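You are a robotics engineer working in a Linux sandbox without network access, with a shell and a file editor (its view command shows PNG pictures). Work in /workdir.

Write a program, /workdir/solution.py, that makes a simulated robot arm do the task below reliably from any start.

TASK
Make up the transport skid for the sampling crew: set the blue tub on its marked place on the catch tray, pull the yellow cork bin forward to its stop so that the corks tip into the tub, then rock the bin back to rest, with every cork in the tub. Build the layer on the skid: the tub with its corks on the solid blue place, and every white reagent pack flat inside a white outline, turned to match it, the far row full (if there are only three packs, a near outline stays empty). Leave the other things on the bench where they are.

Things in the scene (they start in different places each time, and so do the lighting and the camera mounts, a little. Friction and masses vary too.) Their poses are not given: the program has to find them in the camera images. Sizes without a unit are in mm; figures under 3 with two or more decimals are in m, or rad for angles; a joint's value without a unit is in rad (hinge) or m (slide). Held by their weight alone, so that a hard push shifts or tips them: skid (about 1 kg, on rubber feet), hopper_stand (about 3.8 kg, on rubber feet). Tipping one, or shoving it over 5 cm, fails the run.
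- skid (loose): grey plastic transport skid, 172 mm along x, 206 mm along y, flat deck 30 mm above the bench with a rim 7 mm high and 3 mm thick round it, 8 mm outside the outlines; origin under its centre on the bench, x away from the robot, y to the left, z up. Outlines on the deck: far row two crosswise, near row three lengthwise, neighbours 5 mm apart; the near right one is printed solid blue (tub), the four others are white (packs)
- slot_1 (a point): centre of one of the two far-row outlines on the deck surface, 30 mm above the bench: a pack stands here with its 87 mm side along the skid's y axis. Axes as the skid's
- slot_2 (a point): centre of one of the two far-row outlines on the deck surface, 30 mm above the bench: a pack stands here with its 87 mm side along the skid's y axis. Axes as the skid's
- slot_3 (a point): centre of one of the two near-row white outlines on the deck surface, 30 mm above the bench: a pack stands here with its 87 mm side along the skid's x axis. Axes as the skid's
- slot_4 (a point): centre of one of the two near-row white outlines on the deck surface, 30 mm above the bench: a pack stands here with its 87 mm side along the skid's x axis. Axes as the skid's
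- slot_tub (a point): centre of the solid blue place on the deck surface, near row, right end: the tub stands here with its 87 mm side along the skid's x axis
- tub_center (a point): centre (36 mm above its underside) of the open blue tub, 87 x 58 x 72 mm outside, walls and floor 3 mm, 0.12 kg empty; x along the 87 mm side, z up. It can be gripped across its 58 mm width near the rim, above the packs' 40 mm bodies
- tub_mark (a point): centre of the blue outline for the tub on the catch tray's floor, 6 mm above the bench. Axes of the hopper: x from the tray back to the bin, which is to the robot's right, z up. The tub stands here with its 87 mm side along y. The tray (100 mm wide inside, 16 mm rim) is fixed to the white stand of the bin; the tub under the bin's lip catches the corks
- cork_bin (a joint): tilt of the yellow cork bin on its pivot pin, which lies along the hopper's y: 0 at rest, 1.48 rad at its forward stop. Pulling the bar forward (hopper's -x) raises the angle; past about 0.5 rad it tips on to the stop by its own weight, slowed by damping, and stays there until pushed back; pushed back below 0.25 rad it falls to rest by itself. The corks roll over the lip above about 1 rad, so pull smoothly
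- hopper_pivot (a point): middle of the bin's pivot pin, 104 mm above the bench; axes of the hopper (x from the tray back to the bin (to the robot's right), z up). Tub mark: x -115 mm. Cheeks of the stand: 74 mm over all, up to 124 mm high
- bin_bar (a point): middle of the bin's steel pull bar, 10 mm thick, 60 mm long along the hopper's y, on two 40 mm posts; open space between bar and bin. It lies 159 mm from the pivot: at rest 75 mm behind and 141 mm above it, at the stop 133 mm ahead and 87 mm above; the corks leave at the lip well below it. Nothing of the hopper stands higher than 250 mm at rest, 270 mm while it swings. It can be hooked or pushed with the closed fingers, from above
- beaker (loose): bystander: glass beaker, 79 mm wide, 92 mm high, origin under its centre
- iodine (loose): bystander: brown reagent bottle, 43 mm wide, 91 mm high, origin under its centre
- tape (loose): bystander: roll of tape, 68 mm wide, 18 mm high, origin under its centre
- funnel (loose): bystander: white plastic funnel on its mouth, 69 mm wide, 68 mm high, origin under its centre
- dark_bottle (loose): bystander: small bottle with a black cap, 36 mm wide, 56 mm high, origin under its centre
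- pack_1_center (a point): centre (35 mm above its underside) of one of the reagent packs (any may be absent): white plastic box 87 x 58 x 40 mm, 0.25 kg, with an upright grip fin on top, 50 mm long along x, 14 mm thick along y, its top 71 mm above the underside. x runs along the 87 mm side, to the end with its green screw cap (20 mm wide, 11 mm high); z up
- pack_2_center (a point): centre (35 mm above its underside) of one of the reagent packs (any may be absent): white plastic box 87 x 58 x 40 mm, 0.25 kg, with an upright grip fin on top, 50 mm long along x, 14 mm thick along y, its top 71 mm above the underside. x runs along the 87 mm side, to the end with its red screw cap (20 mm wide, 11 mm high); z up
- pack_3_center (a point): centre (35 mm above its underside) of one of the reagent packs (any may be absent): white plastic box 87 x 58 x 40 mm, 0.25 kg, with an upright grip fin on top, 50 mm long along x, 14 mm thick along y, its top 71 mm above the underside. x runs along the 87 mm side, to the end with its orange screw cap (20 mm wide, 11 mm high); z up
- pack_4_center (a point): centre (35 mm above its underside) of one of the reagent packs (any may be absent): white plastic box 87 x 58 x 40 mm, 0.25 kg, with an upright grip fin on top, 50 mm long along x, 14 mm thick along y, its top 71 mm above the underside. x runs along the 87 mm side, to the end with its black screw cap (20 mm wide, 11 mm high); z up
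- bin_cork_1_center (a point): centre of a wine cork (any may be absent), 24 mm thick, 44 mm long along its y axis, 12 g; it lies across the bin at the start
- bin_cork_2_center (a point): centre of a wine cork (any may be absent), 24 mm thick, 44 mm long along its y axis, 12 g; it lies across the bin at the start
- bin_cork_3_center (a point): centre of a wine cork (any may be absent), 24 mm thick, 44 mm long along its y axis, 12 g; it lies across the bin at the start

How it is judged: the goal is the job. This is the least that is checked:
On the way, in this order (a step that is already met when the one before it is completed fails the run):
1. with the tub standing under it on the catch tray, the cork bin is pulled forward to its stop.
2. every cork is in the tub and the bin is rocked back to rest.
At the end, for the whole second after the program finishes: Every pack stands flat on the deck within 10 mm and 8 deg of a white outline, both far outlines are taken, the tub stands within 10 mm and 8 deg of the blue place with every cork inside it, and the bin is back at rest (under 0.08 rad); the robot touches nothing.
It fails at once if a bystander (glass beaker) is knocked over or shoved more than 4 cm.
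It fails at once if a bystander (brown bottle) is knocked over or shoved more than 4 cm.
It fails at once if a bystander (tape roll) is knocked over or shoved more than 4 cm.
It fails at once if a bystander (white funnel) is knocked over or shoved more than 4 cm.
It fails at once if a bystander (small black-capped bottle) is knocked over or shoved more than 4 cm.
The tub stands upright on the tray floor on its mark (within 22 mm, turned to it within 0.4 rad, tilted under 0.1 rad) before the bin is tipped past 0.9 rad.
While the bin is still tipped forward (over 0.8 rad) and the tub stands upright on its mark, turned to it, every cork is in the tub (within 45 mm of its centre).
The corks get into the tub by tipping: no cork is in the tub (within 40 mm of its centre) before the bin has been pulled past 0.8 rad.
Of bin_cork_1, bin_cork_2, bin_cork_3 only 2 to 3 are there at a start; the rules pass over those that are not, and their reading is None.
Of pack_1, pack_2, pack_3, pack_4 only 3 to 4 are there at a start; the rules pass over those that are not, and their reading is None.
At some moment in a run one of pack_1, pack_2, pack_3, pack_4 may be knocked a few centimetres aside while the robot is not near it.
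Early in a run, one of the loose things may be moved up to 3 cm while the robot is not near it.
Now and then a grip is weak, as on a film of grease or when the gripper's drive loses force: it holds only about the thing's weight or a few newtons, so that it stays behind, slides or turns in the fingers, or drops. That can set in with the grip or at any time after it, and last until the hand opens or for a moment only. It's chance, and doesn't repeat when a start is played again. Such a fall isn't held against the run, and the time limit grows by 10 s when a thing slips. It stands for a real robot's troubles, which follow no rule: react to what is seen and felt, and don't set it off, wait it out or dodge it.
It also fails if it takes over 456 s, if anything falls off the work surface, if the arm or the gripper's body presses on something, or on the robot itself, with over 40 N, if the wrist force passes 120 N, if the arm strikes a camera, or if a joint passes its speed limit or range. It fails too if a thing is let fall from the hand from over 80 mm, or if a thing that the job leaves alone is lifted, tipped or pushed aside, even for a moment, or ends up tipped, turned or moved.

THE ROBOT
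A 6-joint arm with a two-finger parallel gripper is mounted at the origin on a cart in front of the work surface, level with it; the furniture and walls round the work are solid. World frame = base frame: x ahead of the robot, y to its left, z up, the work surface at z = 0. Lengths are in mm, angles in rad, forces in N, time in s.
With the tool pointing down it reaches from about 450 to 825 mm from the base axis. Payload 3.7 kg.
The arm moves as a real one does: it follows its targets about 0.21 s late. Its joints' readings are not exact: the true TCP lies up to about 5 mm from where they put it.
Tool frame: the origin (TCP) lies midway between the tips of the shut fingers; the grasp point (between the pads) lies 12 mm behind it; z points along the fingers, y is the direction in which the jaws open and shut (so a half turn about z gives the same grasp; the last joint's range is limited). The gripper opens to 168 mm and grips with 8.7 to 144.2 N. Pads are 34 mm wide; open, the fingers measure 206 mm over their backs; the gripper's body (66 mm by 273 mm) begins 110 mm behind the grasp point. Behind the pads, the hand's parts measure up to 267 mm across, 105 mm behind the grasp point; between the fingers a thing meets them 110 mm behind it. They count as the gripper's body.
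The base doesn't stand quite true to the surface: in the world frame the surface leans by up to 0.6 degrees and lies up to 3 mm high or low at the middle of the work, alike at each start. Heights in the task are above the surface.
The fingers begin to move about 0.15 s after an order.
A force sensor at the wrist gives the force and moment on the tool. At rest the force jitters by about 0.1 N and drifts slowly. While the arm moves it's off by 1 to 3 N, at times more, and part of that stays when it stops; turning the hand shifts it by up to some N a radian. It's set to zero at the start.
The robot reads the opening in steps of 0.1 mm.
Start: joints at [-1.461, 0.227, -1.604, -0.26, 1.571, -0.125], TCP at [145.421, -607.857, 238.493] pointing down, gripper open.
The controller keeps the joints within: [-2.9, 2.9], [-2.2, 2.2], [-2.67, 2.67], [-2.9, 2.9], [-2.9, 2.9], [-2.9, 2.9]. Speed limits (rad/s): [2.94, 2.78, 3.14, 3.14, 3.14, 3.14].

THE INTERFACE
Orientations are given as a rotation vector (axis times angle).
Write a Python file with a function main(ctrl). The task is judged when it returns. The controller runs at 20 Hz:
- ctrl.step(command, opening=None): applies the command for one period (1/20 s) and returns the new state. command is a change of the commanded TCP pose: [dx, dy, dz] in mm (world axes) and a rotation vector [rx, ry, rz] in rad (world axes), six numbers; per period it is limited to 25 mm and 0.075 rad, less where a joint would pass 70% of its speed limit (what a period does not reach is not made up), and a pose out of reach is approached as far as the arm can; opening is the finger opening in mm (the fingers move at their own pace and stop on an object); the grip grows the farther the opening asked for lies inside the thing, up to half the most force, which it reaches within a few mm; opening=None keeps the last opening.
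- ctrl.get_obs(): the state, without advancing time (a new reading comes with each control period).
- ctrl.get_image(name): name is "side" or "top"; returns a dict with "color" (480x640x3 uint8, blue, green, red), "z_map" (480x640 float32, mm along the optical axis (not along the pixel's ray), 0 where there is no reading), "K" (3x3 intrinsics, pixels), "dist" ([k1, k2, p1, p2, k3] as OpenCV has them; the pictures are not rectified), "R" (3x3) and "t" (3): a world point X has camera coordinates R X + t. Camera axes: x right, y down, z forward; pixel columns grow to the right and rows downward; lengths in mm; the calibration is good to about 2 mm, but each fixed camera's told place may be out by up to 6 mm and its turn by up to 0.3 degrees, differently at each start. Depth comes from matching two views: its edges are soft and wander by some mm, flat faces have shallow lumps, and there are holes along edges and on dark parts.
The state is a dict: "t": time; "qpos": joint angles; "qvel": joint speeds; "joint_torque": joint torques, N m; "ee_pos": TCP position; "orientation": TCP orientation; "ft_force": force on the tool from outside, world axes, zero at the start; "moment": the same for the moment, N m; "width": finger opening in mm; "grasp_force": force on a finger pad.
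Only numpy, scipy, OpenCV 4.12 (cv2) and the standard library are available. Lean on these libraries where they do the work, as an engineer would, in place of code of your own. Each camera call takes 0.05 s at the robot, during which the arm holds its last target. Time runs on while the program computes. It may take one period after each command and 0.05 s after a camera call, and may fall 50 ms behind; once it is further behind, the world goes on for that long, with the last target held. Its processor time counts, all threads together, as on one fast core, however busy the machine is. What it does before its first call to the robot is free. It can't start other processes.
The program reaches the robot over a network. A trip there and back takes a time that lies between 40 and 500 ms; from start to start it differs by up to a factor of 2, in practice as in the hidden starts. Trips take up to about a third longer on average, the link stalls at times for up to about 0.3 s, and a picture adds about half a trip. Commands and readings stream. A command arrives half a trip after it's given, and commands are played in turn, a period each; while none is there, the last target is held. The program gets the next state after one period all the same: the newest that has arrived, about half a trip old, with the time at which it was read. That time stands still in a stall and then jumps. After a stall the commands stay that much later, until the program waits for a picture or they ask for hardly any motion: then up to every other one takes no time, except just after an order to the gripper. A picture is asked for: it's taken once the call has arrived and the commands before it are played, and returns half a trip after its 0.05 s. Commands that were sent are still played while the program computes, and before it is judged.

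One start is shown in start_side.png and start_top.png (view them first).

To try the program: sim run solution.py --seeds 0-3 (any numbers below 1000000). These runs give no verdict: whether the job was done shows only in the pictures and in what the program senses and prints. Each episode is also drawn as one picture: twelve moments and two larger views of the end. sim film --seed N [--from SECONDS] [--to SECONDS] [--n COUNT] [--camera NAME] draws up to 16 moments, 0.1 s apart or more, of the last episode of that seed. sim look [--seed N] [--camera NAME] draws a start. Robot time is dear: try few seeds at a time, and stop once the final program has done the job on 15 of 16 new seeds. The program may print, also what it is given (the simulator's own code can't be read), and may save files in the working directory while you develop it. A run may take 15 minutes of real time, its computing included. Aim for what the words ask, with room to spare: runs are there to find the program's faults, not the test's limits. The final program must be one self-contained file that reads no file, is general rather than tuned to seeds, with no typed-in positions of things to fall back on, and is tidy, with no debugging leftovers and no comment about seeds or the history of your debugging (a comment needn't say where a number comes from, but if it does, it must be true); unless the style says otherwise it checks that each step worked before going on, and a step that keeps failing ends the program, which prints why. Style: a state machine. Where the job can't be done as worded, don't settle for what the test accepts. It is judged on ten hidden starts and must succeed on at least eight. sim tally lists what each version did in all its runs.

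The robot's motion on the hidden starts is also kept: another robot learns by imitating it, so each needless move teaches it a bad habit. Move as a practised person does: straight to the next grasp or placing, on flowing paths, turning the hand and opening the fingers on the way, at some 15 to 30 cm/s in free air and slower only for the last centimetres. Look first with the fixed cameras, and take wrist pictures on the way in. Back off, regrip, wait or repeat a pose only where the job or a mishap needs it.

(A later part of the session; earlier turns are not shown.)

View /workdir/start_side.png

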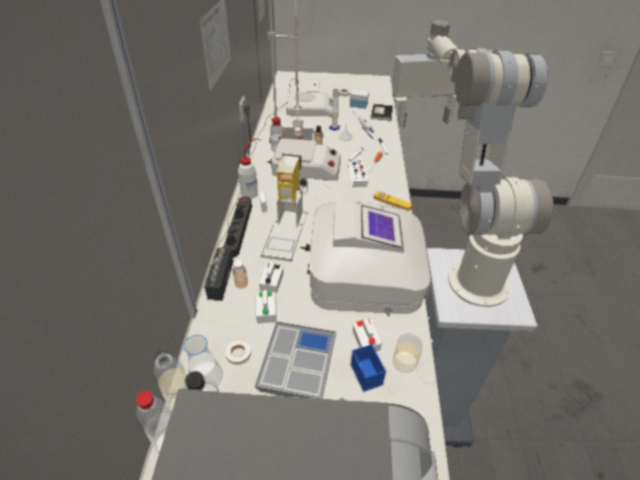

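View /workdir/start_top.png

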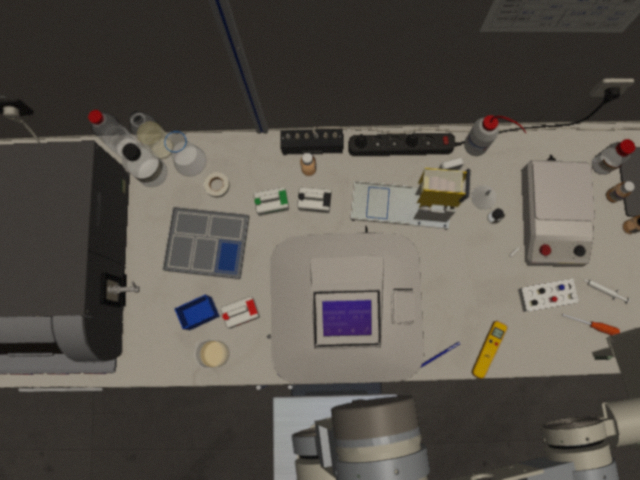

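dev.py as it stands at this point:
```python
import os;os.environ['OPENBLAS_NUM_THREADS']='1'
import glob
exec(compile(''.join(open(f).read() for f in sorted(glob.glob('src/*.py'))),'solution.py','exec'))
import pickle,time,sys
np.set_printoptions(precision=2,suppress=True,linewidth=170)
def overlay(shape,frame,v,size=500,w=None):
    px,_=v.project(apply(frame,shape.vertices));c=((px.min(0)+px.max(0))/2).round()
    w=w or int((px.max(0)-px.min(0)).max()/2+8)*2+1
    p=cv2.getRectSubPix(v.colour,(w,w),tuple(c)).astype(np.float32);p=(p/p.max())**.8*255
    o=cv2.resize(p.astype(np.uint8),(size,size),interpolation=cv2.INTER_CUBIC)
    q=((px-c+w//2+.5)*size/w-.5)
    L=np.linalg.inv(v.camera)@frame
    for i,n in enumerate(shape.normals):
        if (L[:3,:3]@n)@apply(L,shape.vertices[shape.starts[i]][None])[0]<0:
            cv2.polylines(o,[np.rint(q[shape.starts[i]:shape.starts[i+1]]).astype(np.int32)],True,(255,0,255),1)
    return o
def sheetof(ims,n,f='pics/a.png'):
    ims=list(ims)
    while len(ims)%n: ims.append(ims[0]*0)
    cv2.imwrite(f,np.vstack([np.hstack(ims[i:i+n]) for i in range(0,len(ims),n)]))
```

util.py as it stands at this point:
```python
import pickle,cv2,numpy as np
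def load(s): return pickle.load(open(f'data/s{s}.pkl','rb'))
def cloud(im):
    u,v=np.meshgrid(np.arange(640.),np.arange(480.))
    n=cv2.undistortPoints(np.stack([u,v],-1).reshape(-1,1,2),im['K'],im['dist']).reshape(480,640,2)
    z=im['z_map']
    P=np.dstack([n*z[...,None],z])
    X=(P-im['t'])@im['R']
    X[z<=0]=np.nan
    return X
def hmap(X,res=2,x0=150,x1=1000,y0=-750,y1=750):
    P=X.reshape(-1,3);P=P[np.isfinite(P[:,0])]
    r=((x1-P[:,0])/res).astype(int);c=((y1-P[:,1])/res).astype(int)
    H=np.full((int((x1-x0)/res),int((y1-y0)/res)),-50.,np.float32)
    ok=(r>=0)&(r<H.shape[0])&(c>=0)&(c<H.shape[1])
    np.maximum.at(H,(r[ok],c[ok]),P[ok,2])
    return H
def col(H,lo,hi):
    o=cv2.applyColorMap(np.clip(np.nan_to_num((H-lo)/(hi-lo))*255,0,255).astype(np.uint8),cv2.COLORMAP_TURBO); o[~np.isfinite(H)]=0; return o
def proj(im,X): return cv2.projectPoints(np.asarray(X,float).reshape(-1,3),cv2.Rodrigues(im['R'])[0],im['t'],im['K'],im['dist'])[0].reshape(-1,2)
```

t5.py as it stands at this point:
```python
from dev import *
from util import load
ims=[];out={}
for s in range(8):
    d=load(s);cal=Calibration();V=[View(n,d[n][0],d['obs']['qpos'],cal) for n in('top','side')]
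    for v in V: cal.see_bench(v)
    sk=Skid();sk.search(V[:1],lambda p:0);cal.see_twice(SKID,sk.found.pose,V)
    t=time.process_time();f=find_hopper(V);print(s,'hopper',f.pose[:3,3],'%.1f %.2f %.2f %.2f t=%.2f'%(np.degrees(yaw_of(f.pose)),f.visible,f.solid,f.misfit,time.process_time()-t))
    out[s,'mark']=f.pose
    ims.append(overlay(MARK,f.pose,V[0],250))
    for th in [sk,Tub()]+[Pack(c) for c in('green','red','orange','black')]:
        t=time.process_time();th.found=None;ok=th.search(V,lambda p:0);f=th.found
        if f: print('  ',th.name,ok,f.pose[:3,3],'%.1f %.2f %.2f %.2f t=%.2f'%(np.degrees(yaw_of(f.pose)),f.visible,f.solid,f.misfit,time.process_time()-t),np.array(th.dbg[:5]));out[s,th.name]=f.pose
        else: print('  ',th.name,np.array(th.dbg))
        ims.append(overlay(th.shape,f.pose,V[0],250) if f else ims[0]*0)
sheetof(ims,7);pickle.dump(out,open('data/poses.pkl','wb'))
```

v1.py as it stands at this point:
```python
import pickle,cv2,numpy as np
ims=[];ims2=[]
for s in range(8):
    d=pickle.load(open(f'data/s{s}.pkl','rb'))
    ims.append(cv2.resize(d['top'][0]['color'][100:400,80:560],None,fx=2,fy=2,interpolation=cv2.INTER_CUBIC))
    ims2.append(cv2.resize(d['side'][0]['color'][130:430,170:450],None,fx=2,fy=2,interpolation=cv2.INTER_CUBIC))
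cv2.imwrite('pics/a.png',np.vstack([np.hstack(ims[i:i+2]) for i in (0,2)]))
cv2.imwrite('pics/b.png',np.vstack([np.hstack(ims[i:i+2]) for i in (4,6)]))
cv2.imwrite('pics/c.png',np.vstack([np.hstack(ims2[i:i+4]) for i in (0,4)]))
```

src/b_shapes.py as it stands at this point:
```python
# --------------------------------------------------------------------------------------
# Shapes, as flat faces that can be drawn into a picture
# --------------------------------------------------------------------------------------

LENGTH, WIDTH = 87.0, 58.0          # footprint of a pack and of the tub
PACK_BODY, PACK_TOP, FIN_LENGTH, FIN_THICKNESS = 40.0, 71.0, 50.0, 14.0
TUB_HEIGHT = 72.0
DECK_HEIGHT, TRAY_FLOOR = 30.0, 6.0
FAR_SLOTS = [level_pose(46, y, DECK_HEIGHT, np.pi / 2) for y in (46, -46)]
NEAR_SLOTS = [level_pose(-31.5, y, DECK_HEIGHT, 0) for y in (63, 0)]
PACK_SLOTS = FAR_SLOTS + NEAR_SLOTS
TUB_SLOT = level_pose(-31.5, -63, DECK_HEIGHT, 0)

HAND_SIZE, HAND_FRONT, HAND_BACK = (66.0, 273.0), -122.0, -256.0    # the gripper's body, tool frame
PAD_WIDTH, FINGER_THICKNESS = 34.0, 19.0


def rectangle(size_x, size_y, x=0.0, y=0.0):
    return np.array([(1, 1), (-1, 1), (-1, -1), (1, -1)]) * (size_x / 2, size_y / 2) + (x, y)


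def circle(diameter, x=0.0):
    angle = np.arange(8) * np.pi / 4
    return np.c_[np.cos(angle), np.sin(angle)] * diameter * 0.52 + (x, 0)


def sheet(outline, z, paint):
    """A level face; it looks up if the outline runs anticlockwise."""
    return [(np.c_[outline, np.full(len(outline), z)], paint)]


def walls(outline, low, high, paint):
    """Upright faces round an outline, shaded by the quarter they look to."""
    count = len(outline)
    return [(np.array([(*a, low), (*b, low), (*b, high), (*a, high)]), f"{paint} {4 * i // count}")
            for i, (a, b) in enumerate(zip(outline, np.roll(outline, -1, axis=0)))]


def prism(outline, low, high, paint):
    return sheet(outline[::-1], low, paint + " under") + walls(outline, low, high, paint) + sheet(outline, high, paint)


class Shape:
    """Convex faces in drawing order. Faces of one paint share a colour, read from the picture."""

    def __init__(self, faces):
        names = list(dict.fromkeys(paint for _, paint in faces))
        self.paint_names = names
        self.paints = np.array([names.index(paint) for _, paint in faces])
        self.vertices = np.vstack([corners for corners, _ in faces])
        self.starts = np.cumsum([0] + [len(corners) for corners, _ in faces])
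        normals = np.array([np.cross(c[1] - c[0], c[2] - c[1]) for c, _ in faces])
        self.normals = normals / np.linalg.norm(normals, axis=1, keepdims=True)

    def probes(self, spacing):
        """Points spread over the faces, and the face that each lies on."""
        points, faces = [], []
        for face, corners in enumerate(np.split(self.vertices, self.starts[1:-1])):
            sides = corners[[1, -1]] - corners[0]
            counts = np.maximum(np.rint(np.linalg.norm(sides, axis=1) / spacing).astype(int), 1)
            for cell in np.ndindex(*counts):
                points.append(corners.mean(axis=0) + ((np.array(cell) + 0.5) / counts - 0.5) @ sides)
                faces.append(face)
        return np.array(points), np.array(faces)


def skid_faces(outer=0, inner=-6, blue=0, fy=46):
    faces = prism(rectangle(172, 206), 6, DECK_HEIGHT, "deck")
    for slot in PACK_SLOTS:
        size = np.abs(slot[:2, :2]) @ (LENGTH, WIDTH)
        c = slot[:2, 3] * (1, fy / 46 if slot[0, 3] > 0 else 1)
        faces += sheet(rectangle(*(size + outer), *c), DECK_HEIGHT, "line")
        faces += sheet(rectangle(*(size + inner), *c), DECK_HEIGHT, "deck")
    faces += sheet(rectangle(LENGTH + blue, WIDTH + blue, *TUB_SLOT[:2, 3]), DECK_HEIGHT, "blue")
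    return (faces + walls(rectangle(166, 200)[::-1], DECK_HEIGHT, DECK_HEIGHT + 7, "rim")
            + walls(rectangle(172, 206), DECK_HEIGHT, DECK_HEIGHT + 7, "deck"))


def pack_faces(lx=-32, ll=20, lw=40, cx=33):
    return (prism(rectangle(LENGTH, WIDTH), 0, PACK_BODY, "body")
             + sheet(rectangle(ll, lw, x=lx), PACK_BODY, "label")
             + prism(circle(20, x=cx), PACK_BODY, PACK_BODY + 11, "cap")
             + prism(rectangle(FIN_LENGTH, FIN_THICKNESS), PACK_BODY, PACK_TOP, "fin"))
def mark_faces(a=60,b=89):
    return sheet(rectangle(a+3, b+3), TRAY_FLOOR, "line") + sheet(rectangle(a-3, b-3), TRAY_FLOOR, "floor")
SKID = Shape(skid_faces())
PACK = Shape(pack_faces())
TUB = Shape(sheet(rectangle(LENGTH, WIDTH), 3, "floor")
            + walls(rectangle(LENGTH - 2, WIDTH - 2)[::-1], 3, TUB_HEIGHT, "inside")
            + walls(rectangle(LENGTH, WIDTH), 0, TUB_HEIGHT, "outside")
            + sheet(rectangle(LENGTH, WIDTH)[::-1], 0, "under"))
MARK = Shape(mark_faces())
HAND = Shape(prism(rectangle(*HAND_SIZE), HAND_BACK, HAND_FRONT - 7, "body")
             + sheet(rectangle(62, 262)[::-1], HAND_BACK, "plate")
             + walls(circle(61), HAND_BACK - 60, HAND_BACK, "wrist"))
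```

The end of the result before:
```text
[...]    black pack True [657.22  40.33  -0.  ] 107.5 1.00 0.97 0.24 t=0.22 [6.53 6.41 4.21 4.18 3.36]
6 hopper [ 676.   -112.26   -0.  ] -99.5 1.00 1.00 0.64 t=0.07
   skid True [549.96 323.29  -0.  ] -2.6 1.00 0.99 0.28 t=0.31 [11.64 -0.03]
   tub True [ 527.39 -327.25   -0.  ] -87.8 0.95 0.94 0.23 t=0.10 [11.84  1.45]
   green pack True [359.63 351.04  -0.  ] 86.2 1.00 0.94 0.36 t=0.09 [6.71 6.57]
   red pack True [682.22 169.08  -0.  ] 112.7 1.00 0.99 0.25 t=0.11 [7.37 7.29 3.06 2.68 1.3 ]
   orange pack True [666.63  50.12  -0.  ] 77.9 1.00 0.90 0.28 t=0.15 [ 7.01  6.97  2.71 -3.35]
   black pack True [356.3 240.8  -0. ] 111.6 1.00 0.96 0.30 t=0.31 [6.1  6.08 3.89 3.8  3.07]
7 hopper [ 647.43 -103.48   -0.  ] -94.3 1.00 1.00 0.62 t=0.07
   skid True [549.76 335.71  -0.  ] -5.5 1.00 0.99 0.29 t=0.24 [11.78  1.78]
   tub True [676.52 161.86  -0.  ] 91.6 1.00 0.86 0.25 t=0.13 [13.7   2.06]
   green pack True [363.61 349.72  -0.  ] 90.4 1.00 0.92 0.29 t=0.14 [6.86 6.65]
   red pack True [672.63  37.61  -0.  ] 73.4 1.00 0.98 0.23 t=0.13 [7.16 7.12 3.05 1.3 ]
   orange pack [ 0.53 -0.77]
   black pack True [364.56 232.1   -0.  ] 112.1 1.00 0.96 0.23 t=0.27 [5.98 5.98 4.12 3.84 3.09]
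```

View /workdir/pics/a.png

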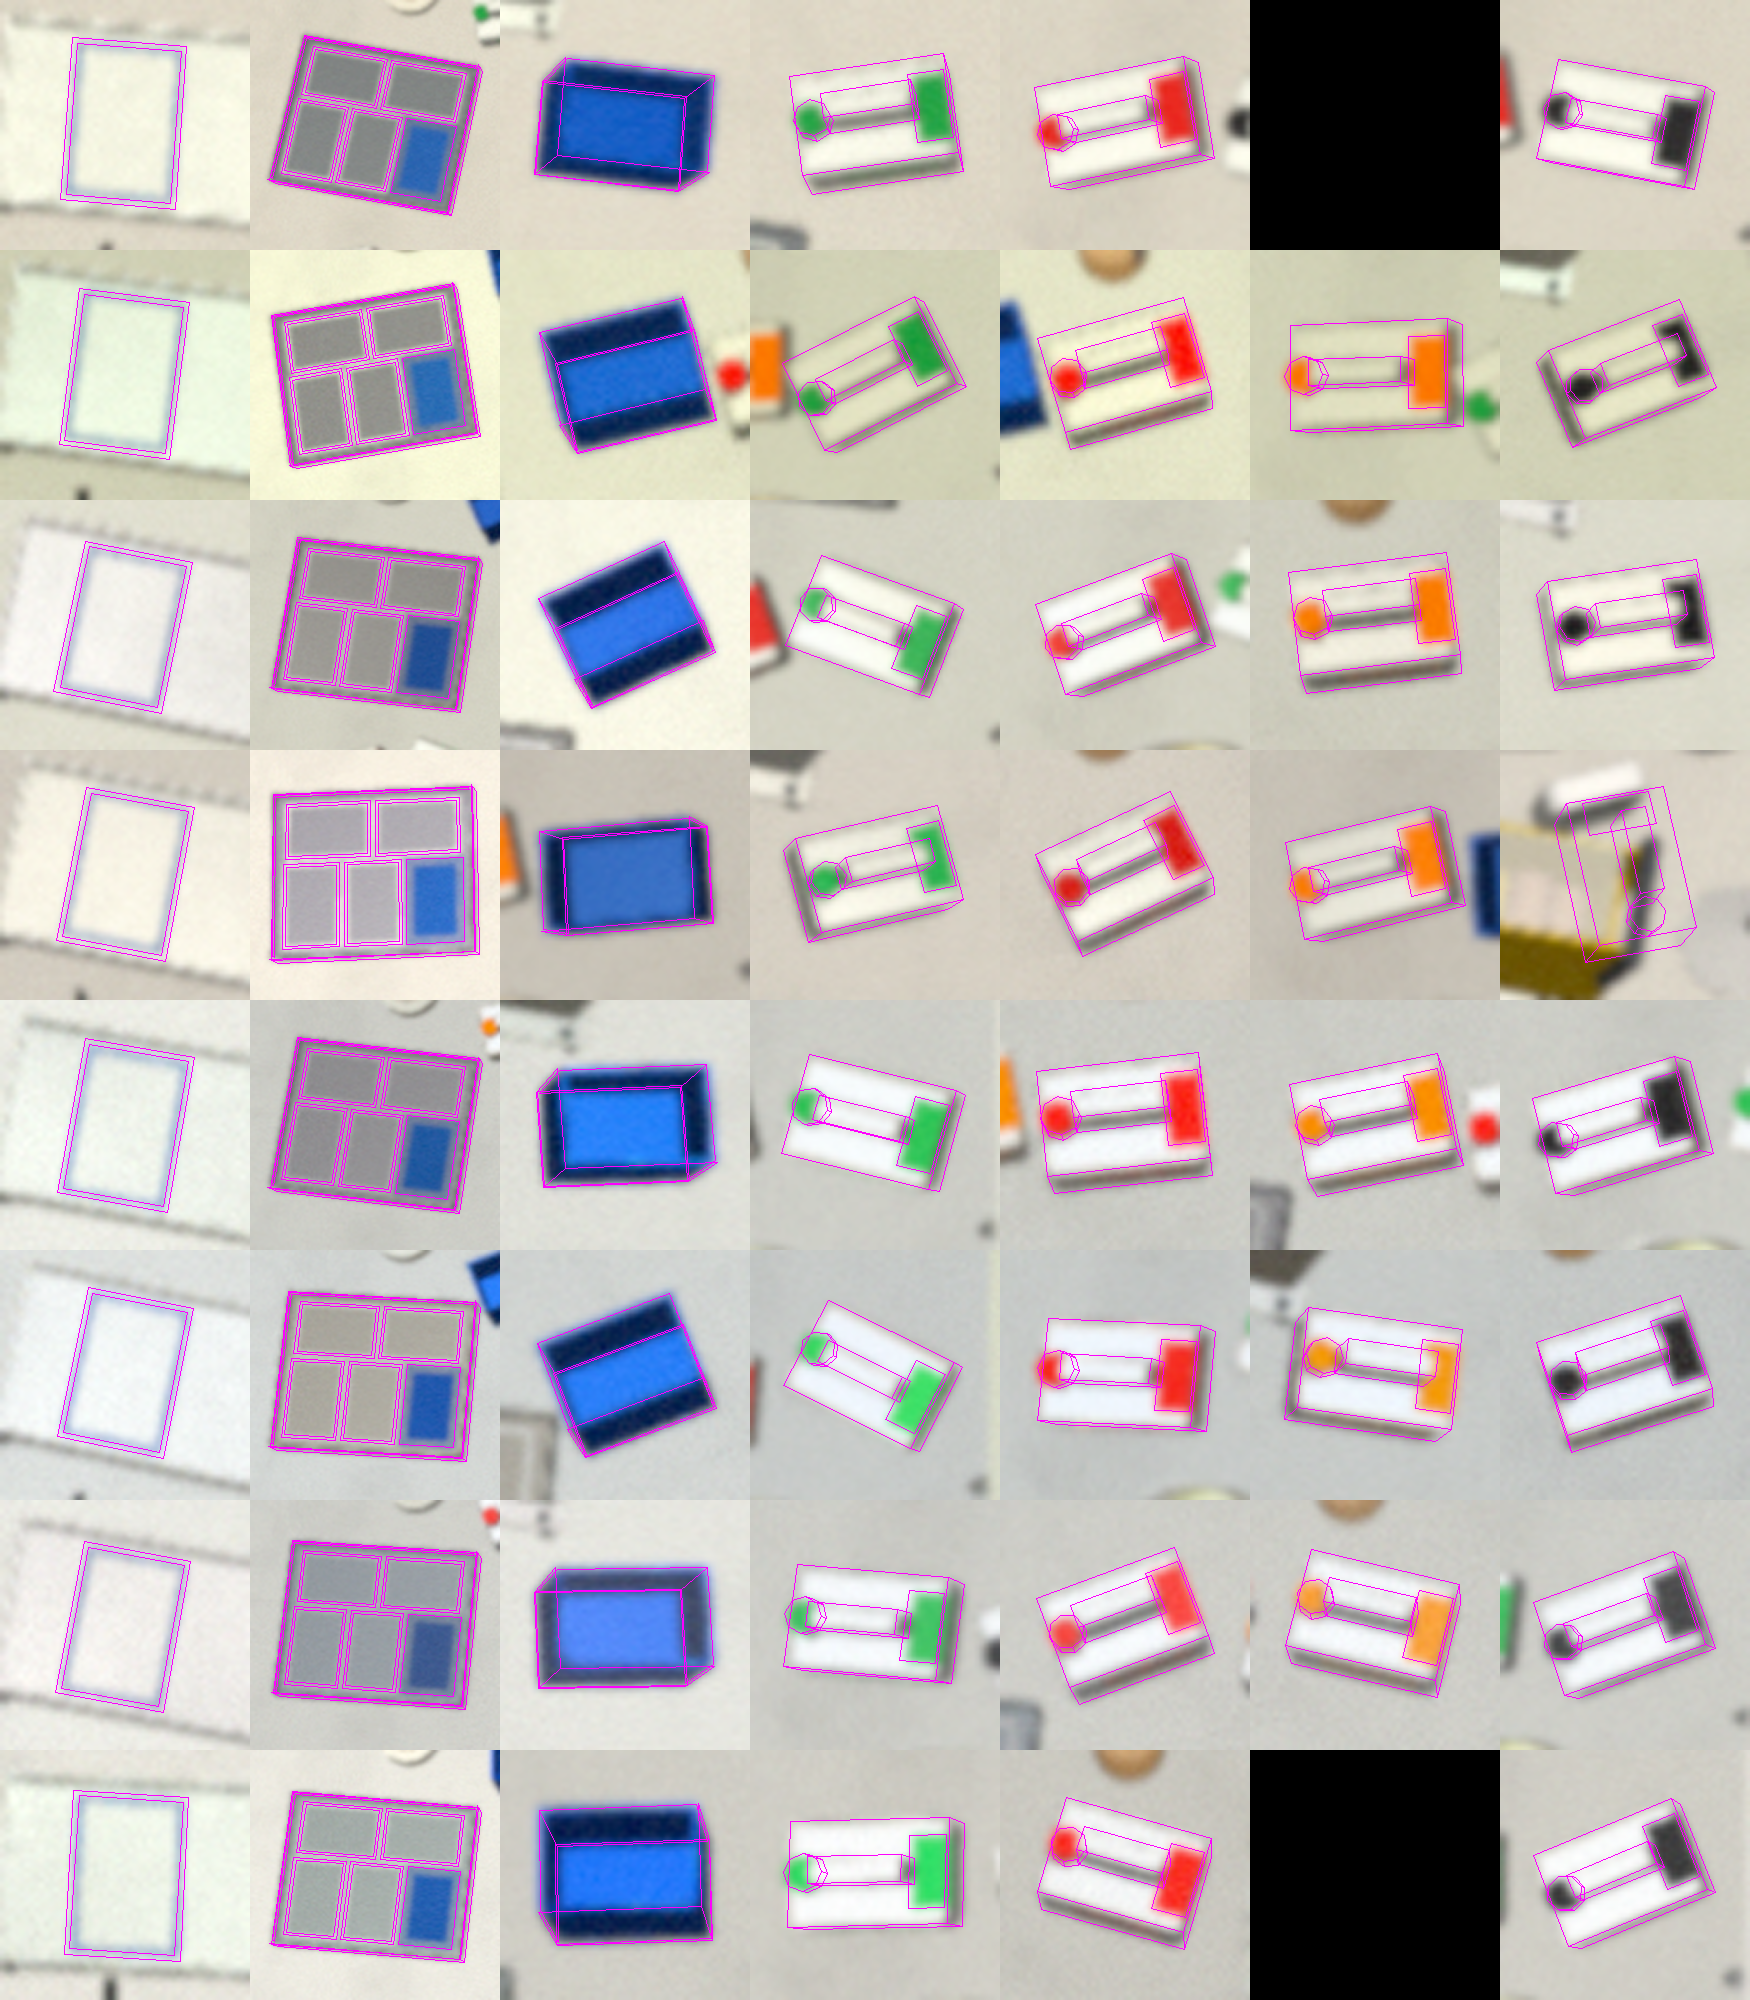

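```bash
cd /workdir; cat > t6.py <<'E'
from dev import *
from util import load,col
P=pickle.load(open('data/poses.pkl','rb'));VV={};pts=[];allp=[]
for s in range(8):
    d=load(s);cal=Calibration();V=[View(n,d[n][0],d['obs']['qpos'],cal) for n in('top','side')]
    for v in V: cal.see_bench(v)
    cal.see_twice(SKID,P[s,'skid'],V);cal.see_twice(MARK,P[s,'mark'],V)
    for v in V: cal.see_hand(v)
    print(s,cal.errors[18:]*(1,1e3,1e3))
    VV[s]=V
    P[s,'mark']=fit(MARK,P[s,'mark'],V,blurs=(1,.7)).pose
    for n in('top','side'):
        for im in d[n]:
            v=View(n,im,0,cal);X=v.cloud();g=cv2.morphologyEx(np.nan_to_num(v.depth),cv2.MORPH_GRADIENT,np.ones((3,3)));X=X[g<30]
            pts.append(apply(np.linalg.inv(P[s,'mark']),X)-PIVOT);allp.append(X)
L=np.vstack(pts);L=L[np.isfinite(L[:,0])]
def h(m,i,j,a,b): return np.histogram2d(-L[m,i],L[m,j],[np.arange(*a),np.arange(*b)])[0]
a=h(abs(L[:,1])<18,2,0,(-170,110),(-170,110));b=h((abs(L[:,1])>22)&(abs(L[:,1])<55),2,0,(-170,110),(-70,110));c=h((L[:,0]>-50)&(L[:,0]<90),2,1,(-170,110),(-70,70))
o=cv2.resize(col(np.sqrt(np.hstack([a,b,c])),0,7),None,fx=3,fy=3,interpolation=0)
for z in range(-100,170,20): cv2.putText(o,str(z),(0,(170-z)*3),0,.4,(255,255,255));o[(170-z)*3,::6]=255
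for x in range(-160,110,20): cv2.putText(o,str(x),((170+x)*3,12),0,.4,(255,255,255));o[::6,(170+x)*3]=255
for x in range(-60,110,20): cv2.putText(o,str(x),((350+x)*3,12),0,.4,(255,255,255));o[::6,(350+x)*3]=255
for x in range(-60,70,20): cv2.putText(o,str(x),((530+x)*3,12),0,.4,(255,255,255));o[::6,(530+x)*3]=255
cv2.circle(o,(245*3,29*3),15,(255,255,255));cv2.circle(o,(425*3,29*3),15,(255,255,255))
cv2.imwrite('pics/a.png',o)
A=np.vstack(allp);A=A[np.isfinite(A[:,0])&(A[:,0]>300)&(A[:,0]<600)&(abs(A[:,1])<260)]
print('y',list(range(160,-240,-20)))
for x in list(range(560,450,-10))+[400,360]: print(x,[int(np.percentile(np.r_[0,A[(abs(A[:,0]-x)<3)&(abs(A[:,1]-y)<3),2]],70)) for y in range(160,-240,-20)])
def ev(job):
    fn,p,key,lb=job;Comparison.LENS_BLUR=lb
    sh=Shape(globals()[fn](*p));m=[];dd=[]
    for (s,n),f in P.items():
        if key in n and (s,n)!=(3,'black pack'):
            F=[fit(sh,f,[v],blurs=(1,0)) for v in VV[s]]
            if F[1].visible>.8: m.append([x.misfit for x in F]);dd.append(twist_between(F[0].pose,F[1].pose)[[0,1,5]]*(1,1,57))
    return '%s %s mean %s sd %s'%(job,np.mean(m,0)*100,np.mean(dd,0),np.std(dd,0))
J=[('pack_faces',p,'pack',1) for p in[(-32,20,40,33),(-33,18,40,33),(-34,17,40,33),(-34,17,38,33),(-33,18,38,34),(-33,18,38,32)]]+[('pack_faces',(-33,18,40,33),'pack',b) for b in(.8,1.2)]
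J+=[('skid_faces',p,'skid',1) for p in[(0,-6,0,46),(0,-6,-6,46),(0,-6,-10,46),(2,-4,-8,46),(3,-3,-8,46),(0,-4,-8,46),(0,-6,-8,47)]]
J+=[('mark_faces',p,'mark',1) for p in[(60,89),(58,87),(56,85),(55,84)]]
from multiprocessing import Pool
print('\n'.join(Pool(4).map(ev,J,1)))
E
python3 t6.py
```

View /workdir/pics/a.png

```text
0 [ 1.56 -1.68 -0.01]
1 [ 1.75 -1.85  2.28]
2 [ 0.88 -3.29  3.79]
3 [0.41 0.59 2.83]
4 [ 1.96 -1.81  2.8 ]
5 [ 1.18 -3.08  2.09]
6 [ 1.05 -2.46  4.  ]
7 [ 1.85 -2.77  4.01]
y [160, 140, 120, 100, 80, 60, 40, 20, 0, -20, -40, -60, -80, -100, -120, -140, -160, -180, -200, -220]
560 [0, 2, 0, 0, 1, 1, 1, 2, 2, 2, 0, 0, 35, 20, 0, 0, -1, 0, 6, 2]
550 [2, 1, 1, 0, 2, 2, 3, 3, 3, 0, 0, 0, 0, 0, 0, 0, 0, 0, 0, 4]
540 [2, 1, 0, 2, 2, 147, 150, 155, 155, 157, 159, 156, 150, 148, 144, 146, 137, 0, 0, 0]
530 [2, 1, 76, 140, 147, 152, 156, 159, 160, 162, 162, 160, 157, 155, 155, 150, 144, 136, 0, 0]
520 [2, 0, 133, 145, 151, 157, 160, 163, 165, 167, 167, 164, 161, 160, 158, 155, 148, 140, 0, 0]
510 [2, 113, 142, 148, 154, 161, 164, 167, 170, 171, 171, 168, 166, 164, 163, 159, 151, 143, 134, 0]
500 [2, 105, 145, 151, 158, 164, 168, 170, 172, 175, 175, 172, 170, 169, 167, 162, 154, 146, 135, 0]
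490 [1, 115, 147, 154, 161, 167, 171, 173, 176, 178, 178, 177, 175, 174, 171, 164, 156, 148, 139, 0]
480 [2, 137, 149, 157, 164, 170, 186, 188, 186, 186, 188, 186, 188, 187, 184, 166, 159, 152, 142, 0]
470 [2, 138, 150, 158, 165, 171, 202, 205, 204, 203, 204, 204, 205, 206, 200, 168, 162, 154, 143, 0]
460 [1, 139, 150, 159, 166, 172, 205, 207, 207, 207, 207, 207, 208, 209, 202, 169, 162, 155, 144, 0]
400 [2, 137, 150, 160, 167, 173, 208, 210, 211, 211, 211, 211, 211, 210, 183, 171, 171, 161, 145, 0]
360 [3, 136, 148, 158, 166, 171, 200, 201, 199, 199, 198, 199, 199, 203, 175, 172, 171, 163, 145, 0]
('pack_faces', (-32, 20, 40, 33), 'pack', 1) [29.52 31.56] mean [-0.61  0.34 -0.76] sd [1.02 0.77 1.22]
('pack_faces', (-33, 18, 40, 33), 'pack', 1) [27.02 30.44] mean [-0.6   0.49 -0.65] sd [1.03 0.64 1.14]
('pack_faces', (-34, 17, 40, 33), 'pack', 1) [25.58 30.25] mean [-0.56  0.46 -0.5 ] sd [1.01 0.68 1.03]
('pack_faces', (-34, 17, 38, 33), 'pack', 1) [24.97 29.93] mean [-0.5   0.41 -0.32] sd [0.96 0.67 0.92]
('pack_faces', (-33, 18, 38, 34), 'pack', 1) [26.64 29.89] mean [-0.54  0.58 -0.47] sd [0.99 0.69 0.99]
('pack_faces', (-33, 18, 38, 32), 'pack', 1) [26.48 30.4 ] mean [-0.5   0.25 -0.47] sd [0.95 0.65 0.99]
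('pack_faces', (-33, 18, 40, 33), 'pack', 0.8) [28.92 32.13] mean [-0.59  0.43 -0.57] sd [1.04 0.62 0.97]
('pack_faces', (-33, 18, 40, 33), 'pack', 1.2) [27.5  32.61] mean [-0.56  0.43 -0.74] sd [1.01 0.7  1.25]
('skid_faces', (0, -6, 0, 46), 'skid', 1) [27.49 26.97] mean [-0.25 -0.1  -0.06] sd [0.55 0.52 0.06]
('skid_faces', (0, -6, -6, 46), 'skid', 1) [22.95 25.61] mean [-0.24 -0.02 -0.07] sd [0.58 0.47 0.06]
('skid_faces', (0, -6, -10, 46), 'skid', 1) [21.68 25.63] mean [-0.24 -0.01 -0.07] sd [0.57 0.47 0.07]
('skid_faces', (2, -4, -8, 46), 'skid', 1) [26.46 29.03] mean [-0.2  -0.34 -0.07] sd [0.51 0.41 0.08]
('skid_faces', (3, -3, -8, 46), 'skid', 1) [29.21 31.64] mean [-0.2  -0.47 -0.08] sd [0.42 0.44 0.07]
('skid_faces', (0, -4, -8, 46), 'skid', 1) [24.11 28.22] mean [-0.21 -0.18 -0.08] sd [0.53 0.44 0.07]
('skid_faces', (0, -6, -8, 47), 'skid', 1) [22.78 25.71] mean [-0.25 -0.09 -0.09] sd [0.56 0.44 0.07]
('mark_faces', (60, 89), 'mark', 1) [67.52 60.68] mean [3.01 3.24 0.97] sd [3.78 8.1  1.66]
('mark_faces', (58, 87), 'mark', 1) [59.35 52.51] mean [0.77 0.42 0.56] sd [1.46 0.5  0.41]
('mark_faces', (56, 85), 'mark', 1) [53.24 47.25] mean [0.02 0.66 0.45] sd [1.17 0.48 0.64]
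('mark_faces', (55, 84), 'mark', 1) [50.05 45.2 ] mean [-0.16  0.77  0.5 ] sd [1.24 0.39 0.69]
```

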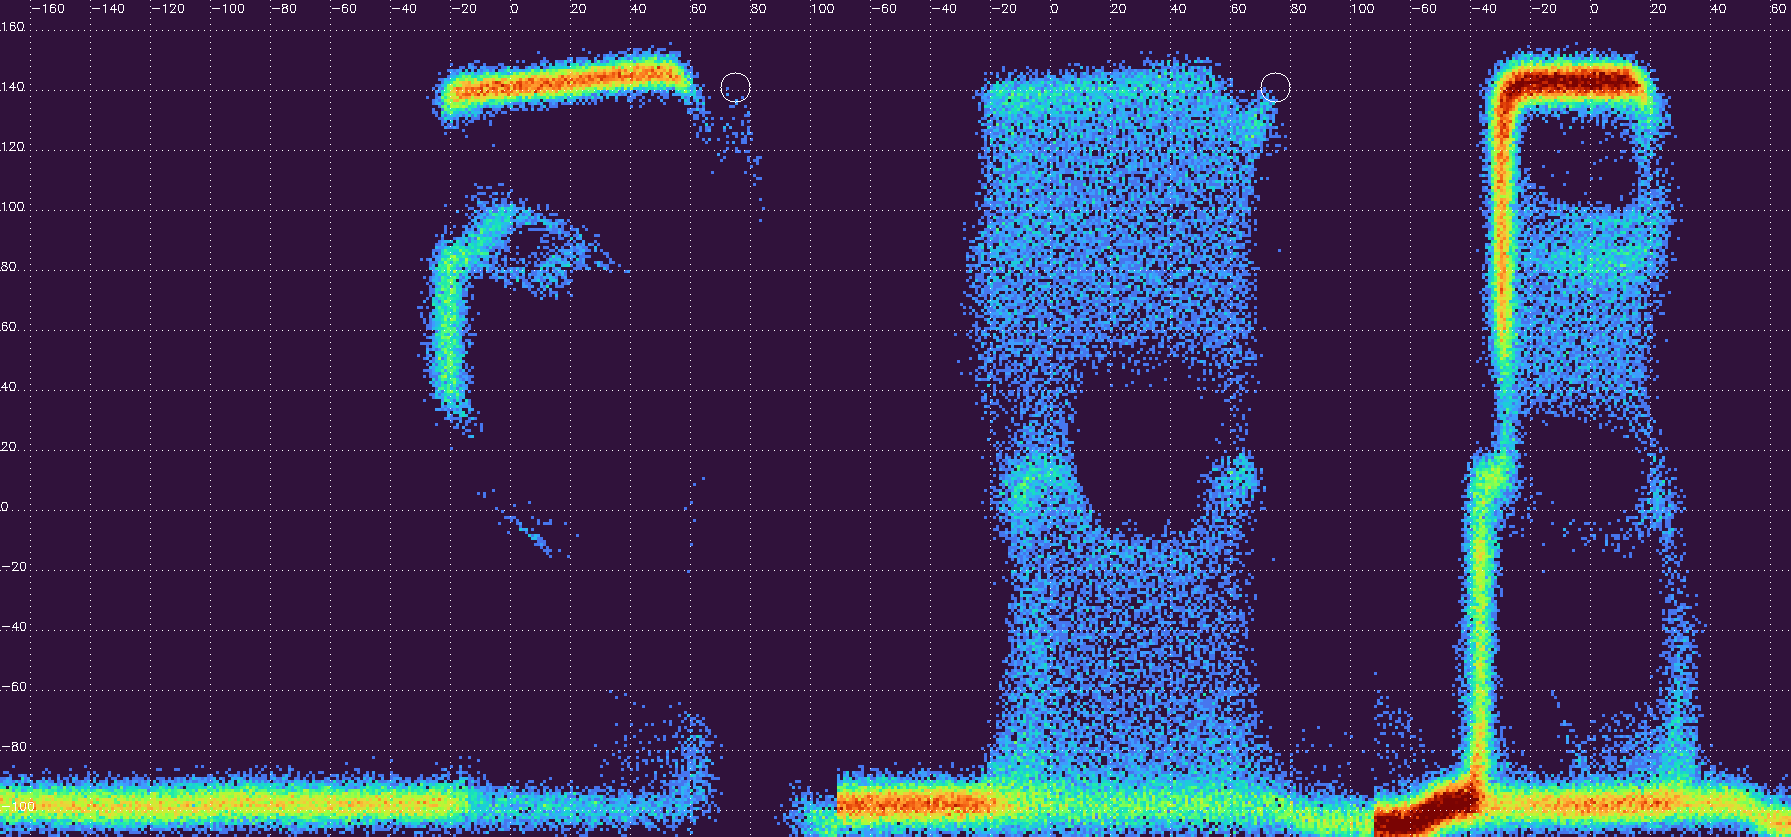

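```bash
cd /workdir; python3 - <<'E'
s=open('src/b_shapes.py').read()
s=s.replace('''def mark_faces(a=60,b=89):
    return sheet(rectangle(a+3, b+3), TRAY_FLOOR, "line") + sheet(rectangle(a-3, b-3), TRAY_FLOOR, "floor")''','''def mark_faces(a=55,b=84,f=-60,t=3,lo=0):
    m= sheet(rectangle(a+3, b+3), TRAY_FLOOR, "line") + sheet(rectangle(a-3, b-3), TRAY_FLOOR, "floor")
    if f is None: return m
    i=rectangle(90-f,100,x=(90+f)/2);o=rectangle(90-f+t,100+2*t,x=(90+f-t)/2)
    return sheet(o,16,"floor")+m+[w for w in walls(i[::-1],TRAY_FLOOR,16,"rim")+walls(o,lo,16,"edge") if w[0][:,0].min()<0]''')
open('src/b_shapes.py','w').write(s)
s=open('t6.py').read()
a=s.index("    for n in('top','side'):\n        for im");b=s.index('def ev(job)')
s=s[:a]+s[b:]
a=s.index("J=[(");b=s.index('from multi')
s=s[:a]+'''J=[('pack_faces',p,'pack',1) for p in[(-34,17,38,33),(-34,15,38,33),(-34.5,16,38,33),(-35,15,38,33),(-34.5,15,36,33),(-34.5,15,38,32.5)]]
J+=[('skid_faces',p,'skid',1) for p in[(0,-6,-9,46),(0,-8,-9,46),(-1,-7,-9,46)]]
J+=[('mark_faces',p,'mark',1) for p in[(55,84,None),(54,83,None)]+[(55,84,f) for f in(-58,-62,-66,-70)]+[(55,84,-64,2,0),(55,84,-64,2,4),(55,84,-64,3,6),(55,84,-64,4,4)]]
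'''+s[b:]
s=s.replace("print(s,cal.errors[18:]*(1,1e3,1e3))","pass")
open('t7.py','w').write(s)
E
python3 t7.py
```

```text
('pack_faces', (-34, 17, 38, 33), 'pack', 1) [24.96 29.92] mean [-0.29 -0.62 -0.38] sd [0.79 1.32 0.96]
('pack_faces', (-34, 15, 38, 33), 'pack', 1) [27.39 30.37] mean [-0.29 -0.77 -0.36] sd [0.79 1.27 0.95]
('pack_faces', (-34.5, 16, 38, 33), 'pack', 1) [25.35 30.02] mean [-0.29 -0.67 -0.29] sd [0.78 1.36 0.89]
('pack_faces', (-35, 15, 38, 33), 'pack', 1) [26.8  30.37] mean [-0.26 -0.71 -0.29] sd [0.77 1.39 0.87]
('pack_faces', (-34.5, 15, 36, 33), 'pack', 1) [27.33 30.64] mean [-0.26 -0.77 -0.28] sd [0.78 1.34 0.87]
('pack_faces', (-34.5, 15, 38, 32.5), 'pack', 1) [26.46 30.44] mean [-0.29 -0.81 -0.3 ] sd [0.77 1.3  0.9 ]
('skid_faces', (0, -6, -9, 46), 'skid', 1) [21.94 25.65] mean [ 0.06 -1.03 -0.12] sd [0.4  0.73 0.07]
('skid_faces', (0, -8, -9, 46), 'skid', 1) [21.56 25.48] mean [ 0.06 -0.98 -0.12] sd [0.41 0.76 0.08]
('skid_faces', (-1, -7, -9, 46), 'skid', 1) [21.73 25.72] mean [ 0.06 -0.99 -0.12] sd [0.39 0.78 0.08]
('mark_faces', (55, 84, None), 'mark', 1) [50.35 44.79] mean [-0.01 -1.45  0.4 ] sd [0.68 2.49 0.65]
('mark_faces', (54, 83, None), 'mark', 1) [48.61 42.9 ] mean [-0.03 -1.34  0.36] sd [0.6  2.46 0.67]
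('mark_faces', (55, 84, -58), 'mark', 1) [33.89 40.22] mean [ 0.95  4.74 -0.1 ] sd [0.68 3.58 0.16]
('mark_faces', (55, 84, -62), 'mark', 1) [33.08 32.49] mean [ 0.47  2.53 -0.04] sd [0.5  2.38 0.1 ]
('mark_faces', (55, 84, -66), 'mark', 1) [32.11 26.67] mean [ 0.05 -0.22 -0.03] sd [0.55 2.3  0.15]
('mark_faces', (55, 84, -70), 'mark', 1) [33.4  26.35] mean [-0.42 -2.77  0.04] sd [0.67 2.53 0.25]
('mark_faces', (55, 84, -64, 2, 0), 'mark', 1) [33.5 31.8] mean [ 0.33  1.84 -0.15] sd [0.52 2.33 0.11]
('mark_faces', (55, 84, -64, 2, 4), 'mark', 1) [34.63 32.98] mean [ 0.36  3.48 -0.13] sd [0.6  2.54 0.09]
('mark_faces', (55, 84, -64, 3, 6), 'mark', 1) [32.89 32.24] mean [ 0.31  3.1  -0.04] sd [0.54 2.48 0.08]
('mark_faces', (55, 84, -64, 4, 4), 'mark', 1) [33.52 29.4 ] mean [ 0.26  1.74 -0.03] sd [0.52 2.22 0.11]
```

```bash
cd /workdir; python3 - <<'E'
s=open('src/b_shapes.py').read()
a=s.index('def skid_faces')
s=s[:a]+'''def skid_faces():
    faces = prism(rectangle(*SKID_SIZE), 6, DECK_HEIGHT, "deck")
    for slot in PACK_SLOTS:
        size = np.abs(slot[:2, :2]) @ (LENGTH, WIDTH)
        faces += sheet(rectangle(*size, *slot[:2, 3]), DECK_HEIGHT, "line")
        faces += sheet(rectangle(*(size - 7), *slot[:2, 3]), DECK_HEIGHT, "deck")
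    return (faces + sheet(rectangle(LENGTH - 9, WIDTH - 9, *TUB_SLOT[:2, 3]), DECK_HEIGHT, "blue")
            + walls(rectangle(*DECK_SIZE)[::-1], DECK_HEIGHT, DECK_HEIGHT + 7, "rim")
            + walls(rectangle(*SKID_SIZE), DECK_HEIGHT, DECK_HEIGHT + 7, "deck"))


def tray_faces():
    """The front of the catch tray, in the hopper's frame, whose origin is under the tub's mark."""
    inner, outer = rectangle(156, 100, x=12), rectangle(162, 106, x=12)
    rim = walls(inner[::-1], TRAY_FLOOR, 16, "rim") + walls(outer, 0, 16, "edge")
    return (sheet(outer, 16, "floor") + sheet(inner, TRAY_FLOOR, "floor")
            + sheet(rectangle(WIDTH - 1, LENGTH - 1), TRAY_FLOOR, "line")
            + sheet(rectangle(WIDTH - 7, LENGTH - 7), TRAY_FLOOR, "floor")
            + [(corners, paint) for corners, paint in rim if corners[:, 0].min() < 0])


SKID = Shape(skid_faces())
TRAY = Shape(tray_faces())
PACK = Shape(prism(rectangle(LENGTH, WIDTH), 0, PACK_BODY, "body")
             + sheet(rectangle(17, 38, x=LABEL_X), PACK_BODY, "label")
             + prism(circle(20, x=CAP_X), PACK_BODY, PACK_BODY + 11, "cap")
             + prism(rectangle(FIN_LENGTH, FIN_THICKNESS), PACK_BODY, PACK_TOP, "fin"))
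TUB = Shape(sheet(rectangle(LENGTH, WIDTH), 3, "floor")
            + walls(rectangle(LENGTH - 2, WIDTH - 2)[::-1], 3, TUB_HEIGHT, "inside")
            + walls(rectangle(LENGTH, WIDTH), 0, TUB_HEIGHT, "outside")
            + sheet(rectangle(LENGTH, WIDTH)[::-1], 0, "under"))
BIN = Shape(prism(rectangle(84, 58, x=21), 25, 143, "bin"))         # at rest, about its pivot
HAND = Shape(prism(rectangle(*HAND_SIZE), HAND_BACK, HAND_FRONT - 7, "body")
             + sheet(rectangle(62, 262)[::-1], HAND_BACK, "plate")
             + walls(circle(61), HAND_BACK - 60, HAND_BACK, "wrist"))


'''
s=s.replace('''TUB_HEIGHT = 72.0
''','''CAP_X, LABEL_X = 33.0, -34.0        # a pack's cap, and the label of the same colour at its other end
TUB_HEIGHT = 72.0
SKID_SIZE, DECK_SIZE = (172.0, 206.0), (166.0, 200.0)
''').replace('''
HAND_SIZE, HAND''','''
PIVOT = np.array([115.0, 0.0, 104.0])       # from the bench under the tub's mark
BAR = np.array([75.0, 0.0, 141.0])          # from the pivot, with the bin at rest
BAR_LENGTH, BIN_STOP = 60.0, 1.48

HAND_SIZE, HAND''')
open('src/b_shapes.py','w').write(s)
E
sed -i 's/fit(MARK/fit(TRAY/' src/d_things.py
cat > t8.py <<'E'
from dev import *
from util import load
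P=pickle.load(open('data/poses.pkl','rb'))
for s in range(8):
    d=load(s);cal=Calibration();V=[View(n,d[n][0],d['obs']['qpos'],cal) for n in('top','side')]
    def rep(tag):
        o=[]
        for n,sh in(('skid',SKID),('mark',TRAY),('tub',TUB),('red pack',PACK)):
            F=[fit(sh,P[s,n],[v]) for v in V];o.append(twist_between(F[0].pose,F[1].pose)[:2])
        H=[twist_between(cal.tool(v.q)@pose((0,0,-200)),fit(HAND,cal.tool(v.q),[v],slack=(6,6,6,.01,.01,.01)).pose@pose((0,0,-200)))[:3] for v in V]
        print(s,tag,*o,'hand',*H)
    for v in V: cal.see_bench(v)
    rep('bench')
    cal.see_twice(SKID,P[s,'skid'],V);cal.see_twice(TRAY,P[s,'mark'],V);rep('twice')
    for v in V: cal.see_hand(v)
    rep('hand ')
E
python3 t8.py
```

```text
0 bench [-4.78  1.91] [-3.06  5.08] [-3.41  7.78] [-6.51  1.71] hand [ 1.34 -0.92 -0.26] [ 0.03 -0.05  0.6 ]
0 twice [-0.3  -0.79] [0.07 0.91] [-1.34  3.92] [-1.74  0.1 ] hand [ 0.59 -0.16 -0.71] [-0.6  -0.08  0.99]
0 hand  [-0.45 -0.68] [0.49 1.13] [-0.76  4.03] [-1.91 -0.11] hand [ 0.76  0.12 -0.27] [ 0.35 -0.25  0.93]
1 bench [ 2.31 -3.98] [ 1.62 -2.57] [ 2.   -2.95] [ 2.15 -3.2 ] hand [-2.64  4.7   1.14] [-1.08 -2.2  -0.27]
1 twice [ 0.23 -0.59] [-0.12  0.55] [0.25 0.07] [0.24 0.27] hand [-2.09  3.02  1.17] [-1.91 -0.77  0.07]
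1 hand  [ 0.4  -0.29] [-0.06  0.83] [0.34 0.37] [0.42 0.55] hand [0.19 1.32 1.28] [ 0.18 -1.51  0.43]
2 bench [0.2  1.39] [2.27 3.42] [1.87 1.87] [-1.25  0.84] hand [5.13 2.49 1.58] [9.23 2.14 1.53]
2 twice [-0.09 -0.29] [0.13 0.43] [0.92 0.31] [-1.51  0.24] hand [6.32 2.88 1.3 ] [5.87 2.51 1.92]
2 hand  [-0.08 -0.39] [0.3  0.49] [1.62 0.16] [-1.47 -0.12] hand [0.68 0.92 0.31] [0.46 0.24 0.45]
3 bench [0.04 6.7 ] [-0.93  6.95] [0.44 8.  ] [-1.34  4.4 ] hand [ 3.25 -2.52  4.91] [-0.96  3.91  6.01]
3 twice [0.18 0.24] [-0.21  0.13] [0.57 1.07] [-0.72 -2.25] hand [3.13 0.98 3.66] [0.04 1.17 6.37]
3 hand  [0.01 0.21] [0.64 0.56] [0.64 0.66] [-0.27 -1.96] hand [1.16 0.23 0.02] [-0.14 -0.77  1.12]
4 bench [ 3.63 -5.92] [ 7.2  -4.77] [ 7.61 -3.72] [ 5.35 -5.02] hand [-5.37  5.8  -1.96] [ 4.59 -4.56  1.28]
4 twice [-0.08 -0.41] [0.38 0.26] [-0.22  2.09] [-0.15 -0.2 ] hand [-2.53  1.98 -1.13] [-1.92 -1.02  1.27]
4 hand  [ 0.11 -0.11] [0.76 0.59] [-0.08  2.74] [-0.05  0.35] hand [ 0.7   0.95 -0.3 ] [ 0.43 -1.62  0.73]
5 bench [-2.79 -1.06] [-0.58  3.78] [-1.78  2.07] [-1.62 -1.98] hand [-1.16  0.93 -0.99] [ 3.96  0.16 -3.33]
5 twice [-0.27 -1.4 ] [0.06 1.55] [0.09 1.49] [ 1.13 -1.25] hand [-1.09  0.25 -1.42] [ 1.37  1.57 -2.51]
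5 hand  [-0.31 -1.46] [-0.49  1.27] [0.21 0.98] [ 1.11 -1.09] hand [ 0.13 -0.33  0.38] [ 1.15  1.61 -0.25]
6 bench [1.37 1.2 ] [-0.74  4.22] [-2.53  9.63] [-0.09  1.8 ] hand [ 2.49 -0.72  1.  ] [-1.98  5.26 -0.9 ]
6 twice [ 0.6  -0.79] [-0.49  1.22] [-1.57  5.65] [-0.52 -0.48] hand [2.37 0.71 0.21] [-1.25  4.33  0.02]
6 hand  [ 0.16 -1.32] [0.48 1.29] [-0.04  5.08] [-0.6  -0.45] hand [ 0.77 -0.62  0.26] [0.42 0.95 0.14]
7 bench [3.33 3.79] [2.46 6.97] [2.84 5.09] [2.59 4.25] hand [ 0.37 -0.52  3.38] [ 2.85  2.88 -0.43]
7 twice [ 0.41 -0.54] [-0.26  1.21] [0.04 0.3 ] [-0.04 -0.69] hand [1.49 1.84 2.14] [1.21 1.46 0.75]
7 hand  [ 0.41 -0.73] [0.04 1.22] [0.07 0.38] [ 0.2  -0.75] hand [0.46 0.32 1.22] [ 0.81 -0.16  0.13]
```

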